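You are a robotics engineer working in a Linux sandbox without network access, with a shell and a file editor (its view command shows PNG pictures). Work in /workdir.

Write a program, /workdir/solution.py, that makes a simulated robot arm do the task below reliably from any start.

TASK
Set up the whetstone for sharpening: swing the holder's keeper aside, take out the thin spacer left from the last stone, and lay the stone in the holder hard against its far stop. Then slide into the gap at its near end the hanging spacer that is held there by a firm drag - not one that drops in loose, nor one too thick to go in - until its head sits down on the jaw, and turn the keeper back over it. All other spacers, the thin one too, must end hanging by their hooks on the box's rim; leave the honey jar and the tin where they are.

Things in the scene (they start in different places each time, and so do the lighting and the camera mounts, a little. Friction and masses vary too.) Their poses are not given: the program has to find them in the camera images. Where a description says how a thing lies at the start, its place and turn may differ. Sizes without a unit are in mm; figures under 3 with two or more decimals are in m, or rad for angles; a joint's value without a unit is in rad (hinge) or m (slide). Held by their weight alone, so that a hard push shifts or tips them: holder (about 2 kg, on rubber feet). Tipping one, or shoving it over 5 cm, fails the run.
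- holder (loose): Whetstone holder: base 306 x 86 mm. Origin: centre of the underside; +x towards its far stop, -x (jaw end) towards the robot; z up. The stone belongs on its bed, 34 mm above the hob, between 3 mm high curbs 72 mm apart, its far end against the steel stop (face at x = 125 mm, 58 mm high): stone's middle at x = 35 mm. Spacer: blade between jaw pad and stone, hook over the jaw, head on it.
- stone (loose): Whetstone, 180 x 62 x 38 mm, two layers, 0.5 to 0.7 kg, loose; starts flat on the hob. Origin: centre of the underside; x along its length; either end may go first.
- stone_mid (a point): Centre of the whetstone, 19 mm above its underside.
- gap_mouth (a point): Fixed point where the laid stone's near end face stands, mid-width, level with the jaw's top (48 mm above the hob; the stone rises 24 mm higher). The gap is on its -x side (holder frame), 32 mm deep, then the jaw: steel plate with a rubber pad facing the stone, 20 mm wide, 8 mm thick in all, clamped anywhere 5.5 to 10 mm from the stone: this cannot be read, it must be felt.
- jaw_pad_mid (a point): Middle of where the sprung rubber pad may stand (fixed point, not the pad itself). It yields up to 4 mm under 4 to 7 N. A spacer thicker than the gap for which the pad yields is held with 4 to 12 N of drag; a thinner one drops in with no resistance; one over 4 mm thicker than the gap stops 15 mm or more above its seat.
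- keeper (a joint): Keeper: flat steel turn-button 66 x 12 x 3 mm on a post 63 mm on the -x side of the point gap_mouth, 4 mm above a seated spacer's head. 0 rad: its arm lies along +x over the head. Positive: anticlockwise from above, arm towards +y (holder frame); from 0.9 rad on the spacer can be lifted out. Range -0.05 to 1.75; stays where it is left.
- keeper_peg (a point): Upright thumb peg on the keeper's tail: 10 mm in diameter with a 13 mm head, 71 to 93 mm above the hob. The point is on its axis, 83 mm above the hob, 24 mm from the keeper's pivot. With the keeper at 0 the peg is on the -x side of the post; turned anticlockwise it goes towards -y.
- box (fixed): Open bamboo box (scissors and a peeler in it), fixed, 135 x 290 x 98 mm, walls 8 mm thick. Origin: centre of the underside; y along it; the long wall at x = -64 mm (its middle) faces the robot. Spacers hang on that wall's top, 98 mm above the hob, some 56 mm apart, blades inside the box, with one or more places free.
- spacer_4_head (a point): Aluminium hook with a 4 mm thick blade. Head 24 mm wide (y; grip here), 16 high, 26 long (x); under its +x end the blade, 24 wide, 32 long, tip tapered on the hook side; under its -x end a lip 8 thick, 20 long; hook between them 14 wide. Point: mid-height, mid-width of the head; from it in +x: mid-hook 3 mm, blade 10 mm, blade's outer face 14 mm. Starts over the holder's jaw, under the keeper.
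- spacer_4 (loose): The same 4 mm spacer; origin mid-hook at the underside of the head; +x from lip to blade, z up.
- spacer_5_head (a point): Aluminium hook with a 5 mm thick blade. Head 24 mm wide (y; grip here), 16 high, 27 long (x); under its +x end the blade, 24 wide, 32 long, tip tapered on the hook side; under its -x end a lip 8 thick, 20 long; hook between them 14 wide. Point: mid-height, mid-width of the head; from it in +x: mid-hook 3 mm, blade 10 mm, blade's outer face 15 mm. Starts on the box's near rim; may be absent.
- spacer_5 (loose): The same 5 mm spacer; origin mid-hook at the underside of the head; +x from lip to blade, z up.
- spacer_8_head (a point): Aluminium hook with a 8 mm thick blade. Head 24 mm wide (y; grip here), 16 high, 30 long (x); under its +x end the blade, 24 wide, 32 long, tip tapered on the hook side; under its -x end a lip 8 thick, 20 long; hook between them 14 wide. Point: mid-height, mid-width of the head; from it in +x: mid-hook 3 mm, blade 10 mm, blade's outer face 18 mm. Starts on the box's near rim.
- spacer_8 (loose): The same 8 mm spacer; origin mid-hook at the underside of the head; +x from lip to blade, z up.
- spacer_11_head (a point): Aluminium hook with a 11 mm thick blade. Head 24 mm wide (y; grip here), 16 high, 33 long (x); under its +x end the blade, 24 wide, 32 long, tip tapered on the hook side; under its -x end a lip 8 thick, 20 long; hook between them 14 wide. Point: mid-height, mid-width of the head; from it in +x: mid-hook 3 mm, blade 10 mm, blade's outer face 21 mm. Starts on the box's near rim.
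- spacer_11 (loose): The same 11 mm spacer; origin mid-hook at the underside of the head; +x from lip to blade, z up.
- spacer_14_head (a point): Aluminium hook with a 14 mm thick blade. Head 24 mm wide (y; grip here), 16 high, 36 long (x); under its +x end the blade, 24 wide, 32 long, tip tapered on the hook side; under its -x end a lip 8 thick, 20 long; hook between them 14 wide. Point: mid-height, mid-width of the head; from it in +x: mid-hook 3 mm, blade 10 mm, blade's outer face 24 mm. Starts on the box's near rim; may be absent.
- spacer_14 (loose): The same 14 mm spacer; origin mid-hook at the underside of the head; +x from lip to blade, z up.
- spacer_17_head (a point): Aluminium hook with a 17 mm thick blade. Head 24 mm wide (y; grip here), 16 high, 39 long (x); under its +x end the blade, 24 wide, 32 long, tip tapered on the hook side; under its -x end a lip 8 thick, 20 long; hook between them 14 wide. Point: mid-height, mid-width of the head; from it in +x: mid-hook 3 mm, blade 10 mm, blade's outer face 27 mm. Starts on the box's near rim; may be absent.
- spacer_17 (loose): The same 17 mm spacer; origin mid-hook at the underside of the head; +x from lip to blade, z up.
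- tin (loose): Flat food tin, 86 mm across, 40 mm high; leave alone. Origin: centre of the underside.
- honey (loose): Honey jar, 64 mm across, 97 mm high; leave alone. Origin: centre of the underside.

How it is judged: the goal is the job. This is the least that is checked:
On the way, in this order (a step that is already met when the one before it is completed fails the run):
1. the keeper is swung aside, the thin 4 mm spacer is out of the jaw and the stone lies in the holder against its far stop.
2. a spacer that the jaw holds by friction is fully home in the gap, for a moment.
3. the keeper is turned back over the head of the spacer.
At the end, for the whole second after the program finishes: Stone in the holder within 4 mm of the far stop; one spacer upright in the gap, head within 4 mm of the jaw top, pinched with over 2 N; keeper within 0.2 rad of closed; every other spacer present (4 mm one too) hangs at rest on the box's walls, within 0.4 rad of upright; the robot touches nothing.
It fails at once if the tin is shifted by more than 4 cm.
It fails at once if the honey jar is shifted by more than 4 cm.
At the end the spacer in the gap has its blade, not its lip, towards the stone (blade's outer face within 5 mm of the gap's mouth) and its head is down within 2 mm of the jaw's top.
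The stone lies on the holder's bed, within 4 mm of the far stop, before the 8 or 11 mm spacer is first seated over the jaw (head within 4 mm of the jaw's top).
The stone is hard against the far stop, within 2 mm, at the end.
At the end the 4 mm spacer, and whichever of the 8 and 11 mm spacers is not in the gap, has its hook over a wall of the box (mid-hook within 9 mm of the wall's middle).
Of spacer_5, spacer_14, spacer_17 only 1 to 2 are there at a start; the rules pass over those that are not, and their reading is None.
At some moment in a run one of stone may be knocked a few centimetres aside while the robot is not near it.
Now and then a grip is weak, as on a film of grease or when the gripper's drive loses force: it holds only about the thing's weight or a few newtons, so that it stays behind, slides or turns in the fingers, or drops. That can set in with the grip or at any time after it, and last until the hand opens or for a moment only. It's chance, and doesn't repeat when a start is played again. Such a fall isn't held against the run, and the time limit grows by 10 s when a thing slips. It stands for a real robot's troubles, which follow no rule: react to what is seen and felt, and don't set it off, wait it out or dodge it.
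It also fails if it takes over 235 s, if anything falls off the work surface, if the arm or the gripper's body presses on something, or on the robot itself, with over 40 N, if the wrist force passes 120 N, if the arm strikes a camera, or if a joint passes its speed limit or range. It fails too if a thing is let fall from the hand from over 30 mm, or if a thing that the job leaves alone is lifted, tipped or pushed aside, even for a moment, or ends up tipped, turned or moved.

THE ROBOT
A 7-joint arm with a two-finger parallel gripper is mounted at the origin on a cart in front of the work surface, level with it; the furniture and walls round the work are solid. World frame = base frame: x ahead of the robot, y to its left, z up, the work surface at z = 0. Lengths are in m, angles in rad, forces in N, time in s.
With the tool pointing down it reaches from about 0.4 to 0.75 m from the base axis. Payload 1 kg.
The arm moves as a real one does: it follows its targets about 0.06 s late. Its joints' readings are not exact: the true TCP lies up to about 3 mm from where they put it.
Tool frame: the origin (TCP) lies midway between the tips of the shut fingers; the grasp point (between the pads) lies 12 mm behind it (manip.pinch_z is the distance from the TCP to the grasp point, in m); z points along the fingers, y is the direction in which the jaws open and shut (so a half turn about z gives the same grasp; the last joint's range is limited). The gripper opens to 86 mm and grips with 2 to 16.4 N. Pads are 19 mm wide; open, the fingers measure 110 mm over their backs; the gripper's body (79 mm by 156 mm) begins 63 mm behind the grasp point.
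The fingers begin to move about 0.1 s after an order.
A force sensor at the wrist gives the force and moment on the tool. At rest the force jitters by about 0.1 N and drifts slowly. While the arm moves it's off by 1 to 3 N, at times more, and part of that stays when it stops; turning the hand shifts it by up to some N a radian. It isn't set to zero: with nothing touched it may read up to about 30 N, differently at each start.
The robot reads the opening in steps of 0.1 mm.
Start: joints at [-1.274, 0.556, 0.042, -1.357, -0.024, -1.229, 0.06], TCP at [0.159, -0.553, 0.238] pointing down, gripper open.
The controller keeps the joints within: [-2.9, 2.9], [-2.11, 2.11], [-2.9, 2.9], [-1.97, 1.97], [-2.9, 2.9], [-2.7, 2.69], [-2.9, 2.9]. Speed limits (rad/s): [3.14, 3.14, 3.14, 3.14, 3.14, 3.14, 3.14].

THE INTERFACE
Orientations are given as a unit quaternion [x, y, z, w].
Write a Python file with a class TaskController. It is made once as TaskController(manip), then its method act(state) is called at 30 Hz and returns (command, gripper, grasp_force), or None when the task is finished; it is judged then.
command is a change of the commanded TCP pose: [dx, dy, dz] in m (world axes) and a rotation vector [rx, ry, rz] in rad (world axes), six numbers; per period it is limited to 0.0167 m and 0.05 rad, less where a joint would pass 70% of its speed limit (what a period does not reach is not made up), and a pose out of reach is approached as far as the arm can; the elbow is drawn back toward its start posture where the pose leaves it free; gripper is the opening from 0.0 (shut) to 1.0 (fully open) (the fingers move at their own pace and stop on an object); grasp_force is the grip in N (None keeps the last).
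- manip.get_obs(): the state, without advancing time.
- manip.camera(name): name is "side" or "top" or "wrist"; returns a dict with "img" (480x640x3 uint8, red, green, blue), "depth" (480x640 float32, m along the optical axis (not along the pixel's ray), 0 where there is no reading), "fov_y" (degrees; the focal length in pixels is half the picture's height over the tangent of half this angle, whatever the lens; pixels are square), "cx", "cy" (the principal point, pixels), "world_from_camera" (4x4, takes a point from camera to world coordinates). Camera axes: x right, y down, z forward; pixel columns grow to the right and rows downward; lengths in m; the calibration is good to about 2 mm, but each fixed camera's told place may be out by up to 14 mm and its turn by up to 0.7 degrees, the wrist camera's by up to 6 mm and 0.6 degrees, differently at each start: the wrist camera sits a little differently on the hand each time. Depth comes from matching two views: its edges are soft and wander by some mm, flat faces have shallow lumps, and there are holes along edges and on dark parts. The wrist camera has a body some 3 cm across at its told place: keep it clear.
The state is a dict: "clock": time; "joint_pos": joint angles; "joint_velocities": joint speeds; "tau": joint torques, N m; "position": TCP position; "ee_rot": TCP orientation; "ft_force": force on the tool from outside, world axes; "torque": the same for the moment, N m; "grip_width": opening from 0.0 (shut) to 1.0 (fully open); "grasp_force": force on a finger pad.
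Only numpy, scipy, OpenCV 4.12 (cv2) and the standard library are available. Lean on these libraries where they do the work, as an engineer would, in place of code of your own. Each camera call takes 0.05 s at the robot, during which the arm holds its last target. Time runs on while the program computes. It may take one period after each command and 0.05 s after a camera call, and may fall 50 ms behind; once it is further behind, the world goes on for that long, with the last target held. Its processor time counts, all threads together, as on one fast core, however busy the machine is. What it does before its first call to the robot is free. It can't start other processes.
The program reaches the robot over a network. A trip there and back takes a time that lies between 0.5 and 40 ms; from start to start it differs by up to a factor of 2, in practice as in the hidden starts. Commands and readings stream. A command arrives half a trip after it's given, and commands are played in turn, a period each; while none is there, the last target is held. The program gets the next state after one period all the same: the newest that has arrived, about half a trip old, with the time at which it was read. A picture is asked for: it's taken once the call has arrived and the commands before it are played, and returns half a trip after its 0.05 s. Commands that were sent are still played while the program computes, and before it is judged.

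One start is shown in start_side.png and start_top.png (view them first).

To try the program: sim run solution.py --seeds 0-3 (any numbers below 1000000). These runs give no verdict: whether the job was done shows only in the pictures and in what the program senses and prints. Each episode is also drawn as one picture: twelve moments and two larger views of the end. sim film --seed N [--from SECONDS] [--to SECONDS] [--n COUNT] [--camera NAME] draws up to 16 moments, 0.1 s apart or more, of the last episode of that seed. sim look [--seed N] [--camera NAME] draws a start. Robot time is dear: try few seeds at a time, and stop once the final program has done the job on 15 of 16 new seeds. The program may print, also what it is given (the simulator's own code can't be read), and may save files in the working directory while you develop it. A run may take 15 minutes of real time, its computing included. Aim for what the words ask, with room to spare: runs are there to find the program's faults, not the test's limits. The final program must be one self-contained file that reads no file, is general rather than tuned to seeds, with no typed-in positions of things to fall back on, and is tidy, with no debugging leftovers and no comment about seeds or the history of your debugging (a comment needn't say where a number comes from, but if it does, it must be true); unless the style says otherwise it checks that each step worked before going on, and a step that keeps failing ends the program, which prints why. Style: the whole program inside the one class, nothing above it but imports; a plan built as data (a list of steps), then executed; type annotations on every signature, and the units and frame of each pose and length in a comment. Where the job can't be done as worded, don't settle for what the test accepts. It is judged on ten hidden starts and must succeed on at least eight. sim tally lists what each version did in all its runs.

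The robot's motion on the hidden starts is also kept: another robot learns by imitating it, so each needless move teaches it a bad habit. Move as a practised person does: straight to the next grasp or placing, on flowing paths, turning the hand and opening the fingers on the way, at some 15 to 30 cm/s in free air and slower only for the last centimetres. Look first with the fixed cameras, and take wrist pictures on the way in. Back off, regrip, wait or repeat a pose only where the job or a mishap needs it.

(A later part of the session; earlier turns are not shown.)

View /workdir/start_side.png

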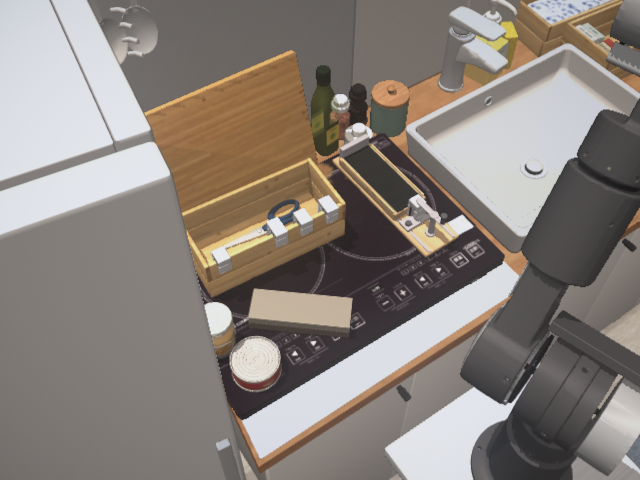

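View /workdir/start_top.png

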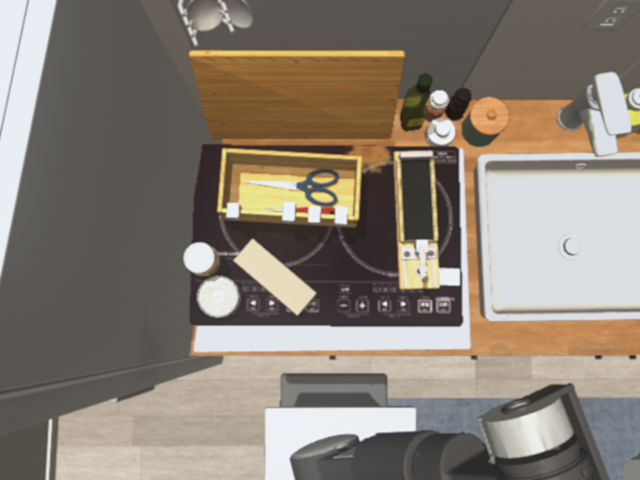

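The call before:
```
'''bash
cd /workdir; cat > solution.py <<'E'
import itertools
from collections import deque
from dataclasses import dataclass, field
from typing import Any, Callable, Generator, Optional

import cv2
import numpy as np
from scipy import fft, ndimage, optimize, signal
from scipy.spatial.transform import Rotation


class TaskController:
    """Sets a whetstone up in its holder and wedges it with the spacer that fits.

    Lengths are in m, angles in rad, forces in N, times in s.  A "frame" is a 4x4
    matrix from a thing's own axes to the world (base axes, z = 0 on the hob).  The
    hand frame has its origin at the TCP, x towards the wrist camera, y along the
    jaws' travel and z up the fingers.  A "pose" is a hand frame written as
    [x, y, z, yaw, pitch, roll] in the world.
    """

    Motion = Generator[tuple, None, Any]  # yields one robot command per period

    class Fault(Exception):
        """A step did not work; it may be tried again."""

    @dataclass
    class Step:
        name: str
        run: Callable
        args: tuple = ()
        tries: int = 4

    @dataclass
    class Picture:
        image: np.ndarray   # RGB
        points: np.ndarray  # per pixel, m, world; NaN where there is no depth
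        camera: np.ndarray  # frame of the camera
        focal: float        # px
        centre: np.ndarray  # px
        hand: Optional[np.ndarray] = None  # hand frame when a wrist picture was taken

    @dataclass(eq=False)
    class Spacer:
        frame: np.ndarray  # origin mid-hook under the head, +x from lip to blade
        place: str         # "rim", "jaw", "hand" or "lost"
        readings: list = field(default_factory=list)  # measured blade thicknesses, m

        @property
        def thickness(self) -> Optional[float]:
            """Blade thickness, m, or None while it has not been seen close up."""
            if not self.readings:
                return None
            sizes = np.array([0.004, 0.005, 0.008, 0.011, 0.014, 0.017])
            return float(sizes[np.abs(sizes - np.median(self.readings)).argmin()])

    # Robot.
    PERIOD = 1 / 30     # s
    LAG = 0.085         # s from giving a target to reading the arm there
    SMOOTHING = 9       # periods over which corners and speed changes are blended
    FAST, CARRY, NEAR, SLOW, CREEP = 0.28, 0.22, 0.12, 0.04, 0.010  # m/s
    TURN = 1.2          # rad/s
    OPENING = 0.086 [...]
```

```text
0.2 [-0.01   0.054  0.104] [-0.3956 -1.0774 -1.4251 -3.2916]
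0.16 [-0.054  0.054  0.11 ] [ 3.4349 -5.1042  3.6911 -6.4672]
0.16 [-0.118 -0.06   0.052  0.108] [4.6887 0.5634 2.3044 4.2712]
0.06 [-0.118 -0.066  0.108] [-2.1667 -1.7366 -2.8257 -1.3741]
0.05 [-0.112  0.004  0.052  0.106] [-0.083   1.8767 -1.6743  5.7686]
0.05 [-0.048  0.008  0.056  0.118] [ 2.5675  0.2395 -0.1274  0.2732]
0.16 [-0.126 -0.004  0.05 ] [-1.1776 -6.7031 -3.1029 -1.8667]
0.14 [-0.106 -0.056  0.06   0.116] [ 4.4086 -0.3305  1.1968  4.357 ]
0.14 [-0.11  0.    0.11] [ 2.1822 -5.3356 -0.1608 -7.2075]
0.16 [-0.108 -0.06   0.112] [  3.1796   0.6249  -0.8817 -10.095 ]
0.15 [-0.102  0.002  0.054  0.114] [-0.1911  0.639  -3.6916 -5.471 ]
0.15 [-0.112 -0.054  0.   ] [-4.2606  0.2557  3.4664  4.3448]
0.17 [-0.108 -0.002  0.048] [-1.0914 -1.0926  5.4358 -6.4685]
0.19 [-0.118 -0.058 -0.004] [ 0.0696 -2.7828 -0.506  -4.8572]
0.15 [-0.108 -0.052 -0.004] [ 1.3151 -3.2366 -0.6472  6.7524]
0.14 [-0.108 -0.064  0.008] [-0.1689  1.2546 -0.7751  0.3676]
0.05 [-0.108 -0.06   0.112] [ 3.2211  0.8832 -0.8411 -9.2898]
h22 [ 0.5434 -0.1713  0.     -0.1377  0.      0.    ] 0.0001390915393688028 0.0003972692239751542[0.6114 0.1407 0.     0.04   0.     0.    ] [0.4154 0.0927 0.     0.72   0.     0.    ]
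 t 0.042
hmov [ 0.5432 -0.1713  0.     -0.1378  0.      0.    ] 0.0052906663264404505 0.00037232103015054737 t 0.032
h14 [ 0.5431 -0.1713  0.     -0.1369  0.      0.    ] -0.0022150970802412313 0.0003705183378381141 t 0.024
hrot [ 0.5427 -0.1718  0.     -0.1341  0.      0.    ] 0.0016004255650405943 0.0003798193774925611 t 0.034
hfar [ 0.5438 -0.1713  0.     -0.1381  0.      0.    ] 0.0006202544597830084 0.00027734173673039827 t 0.026
bmov [0.6142 0.1368 0.     0.047  0.     0.    ] [(array([-0.0644, -0.1107,  0.0976]), array([], dtype=float64)), (array([-0.066 , -0.0579,  0.0978]), array([16.5486])), (array([-0.0635,  0.112 ,  0.098 ]), array([], dtype=float64))] t 0.036
b27 [0.6117 0.1367 0.     0.0457 0.     0.    ] [(array([-0.0652, -0.1087,  0.0977]), array([8.4412])), (array([-0.065 , -0.0562,  0.0977]), array([16.5486, 17.4127])), (array([-0.0652,  0.113 ,  0.0974]), array([11.8961]))] t 0.041
b16 [0.6122 0.1368 0.     0.044  0.     0.    ] [(array([-0.065 , -0.1088,  0.0979]), array([8.4412, 7.9334])), (array([-0.065 , -0.0566,  0.0979]), array([16.5486, 17.4127, 17.0184])), (array([-0.0646,  0.1104,  0.0978]), array([11.8961, 10.6737]))] t 0.044
[ 0.4214  0.0918  0.0002  0.6768  0.0006 -0.0036] t 0.04
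0.06 [-0.11  0.    0.11] [ 2.191  -5.0864 -0.1678 -6.764 ]
h22 [ 0.5551 -0.1472  0.      0.1067  0.      0.    ] 0.010819665535534208 0.0005235966687581967[ 0.6231  0.1288  0.     -0.04    0.      0.    ] [0.4151 0.0448 0.     1.28   0.     0.    ]
 t 0.037
hmov [ 0.5549 -0.1473  0.      0.107   0.      0.    ] 0.01039818316566047 0.00045914160002498335 t 0.024
h14 [ 0.5548 -0.1472  0.      0.1088  0.      0.    ] -0.006191945080659489 0.0004008071290941492 t 0.024
hrot [ 0.5544 -0.1475  0.      0.1131  0.      0.    ] -0.006490167152061152 0.00038619792951661246 t 0.023
hfar [ 0.5554 -0.1475  0.      0.1067  0.      0.    ] -0.0019900974984234593 0.0002456891590576751 t 0.028
bmov [ 0.6217  0.129   0.     -0.0164  0.      0.    ] [(array([-0.065 , -0.1147,  0.0978]), array([8.257])), (array([-0.0635,  0.    ,  0.098 ]), array([], dtype=float64)), (array([-0.0635,  0.11  ,  0.098 ]), array([], dtype=float64))] t 0.034
b27 [ 0.6217  0.1278  0.     -0.0168  0.      0.    ] [(array([-0.062 , -0.1124,  0.0976]), array([8.257])), (array([-0.0649,  0.0008,  0.0977]), array([11.0912])), (array([-0.0658,  0.11  ,  0.0976]), array([5.1944]))] t 0.045
b16 [ 0.6219  0.1278  0.     -0.0173  0.      0.    ] [(array([-0.0649, -0.1119,  0.0979]), array([8.257 , 7.7156])), (array([-0.065 ,  0.    ,  0.0979]), array([11.0912, 10.8608])), (array([-0.0649,  0.1088,  0.0978]), array([5.1944, 5.0277]))] t 0.055
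[ 0.4152  0.0453  0.0001  1.2429  0.0002 -0.0016] t 0.047
```

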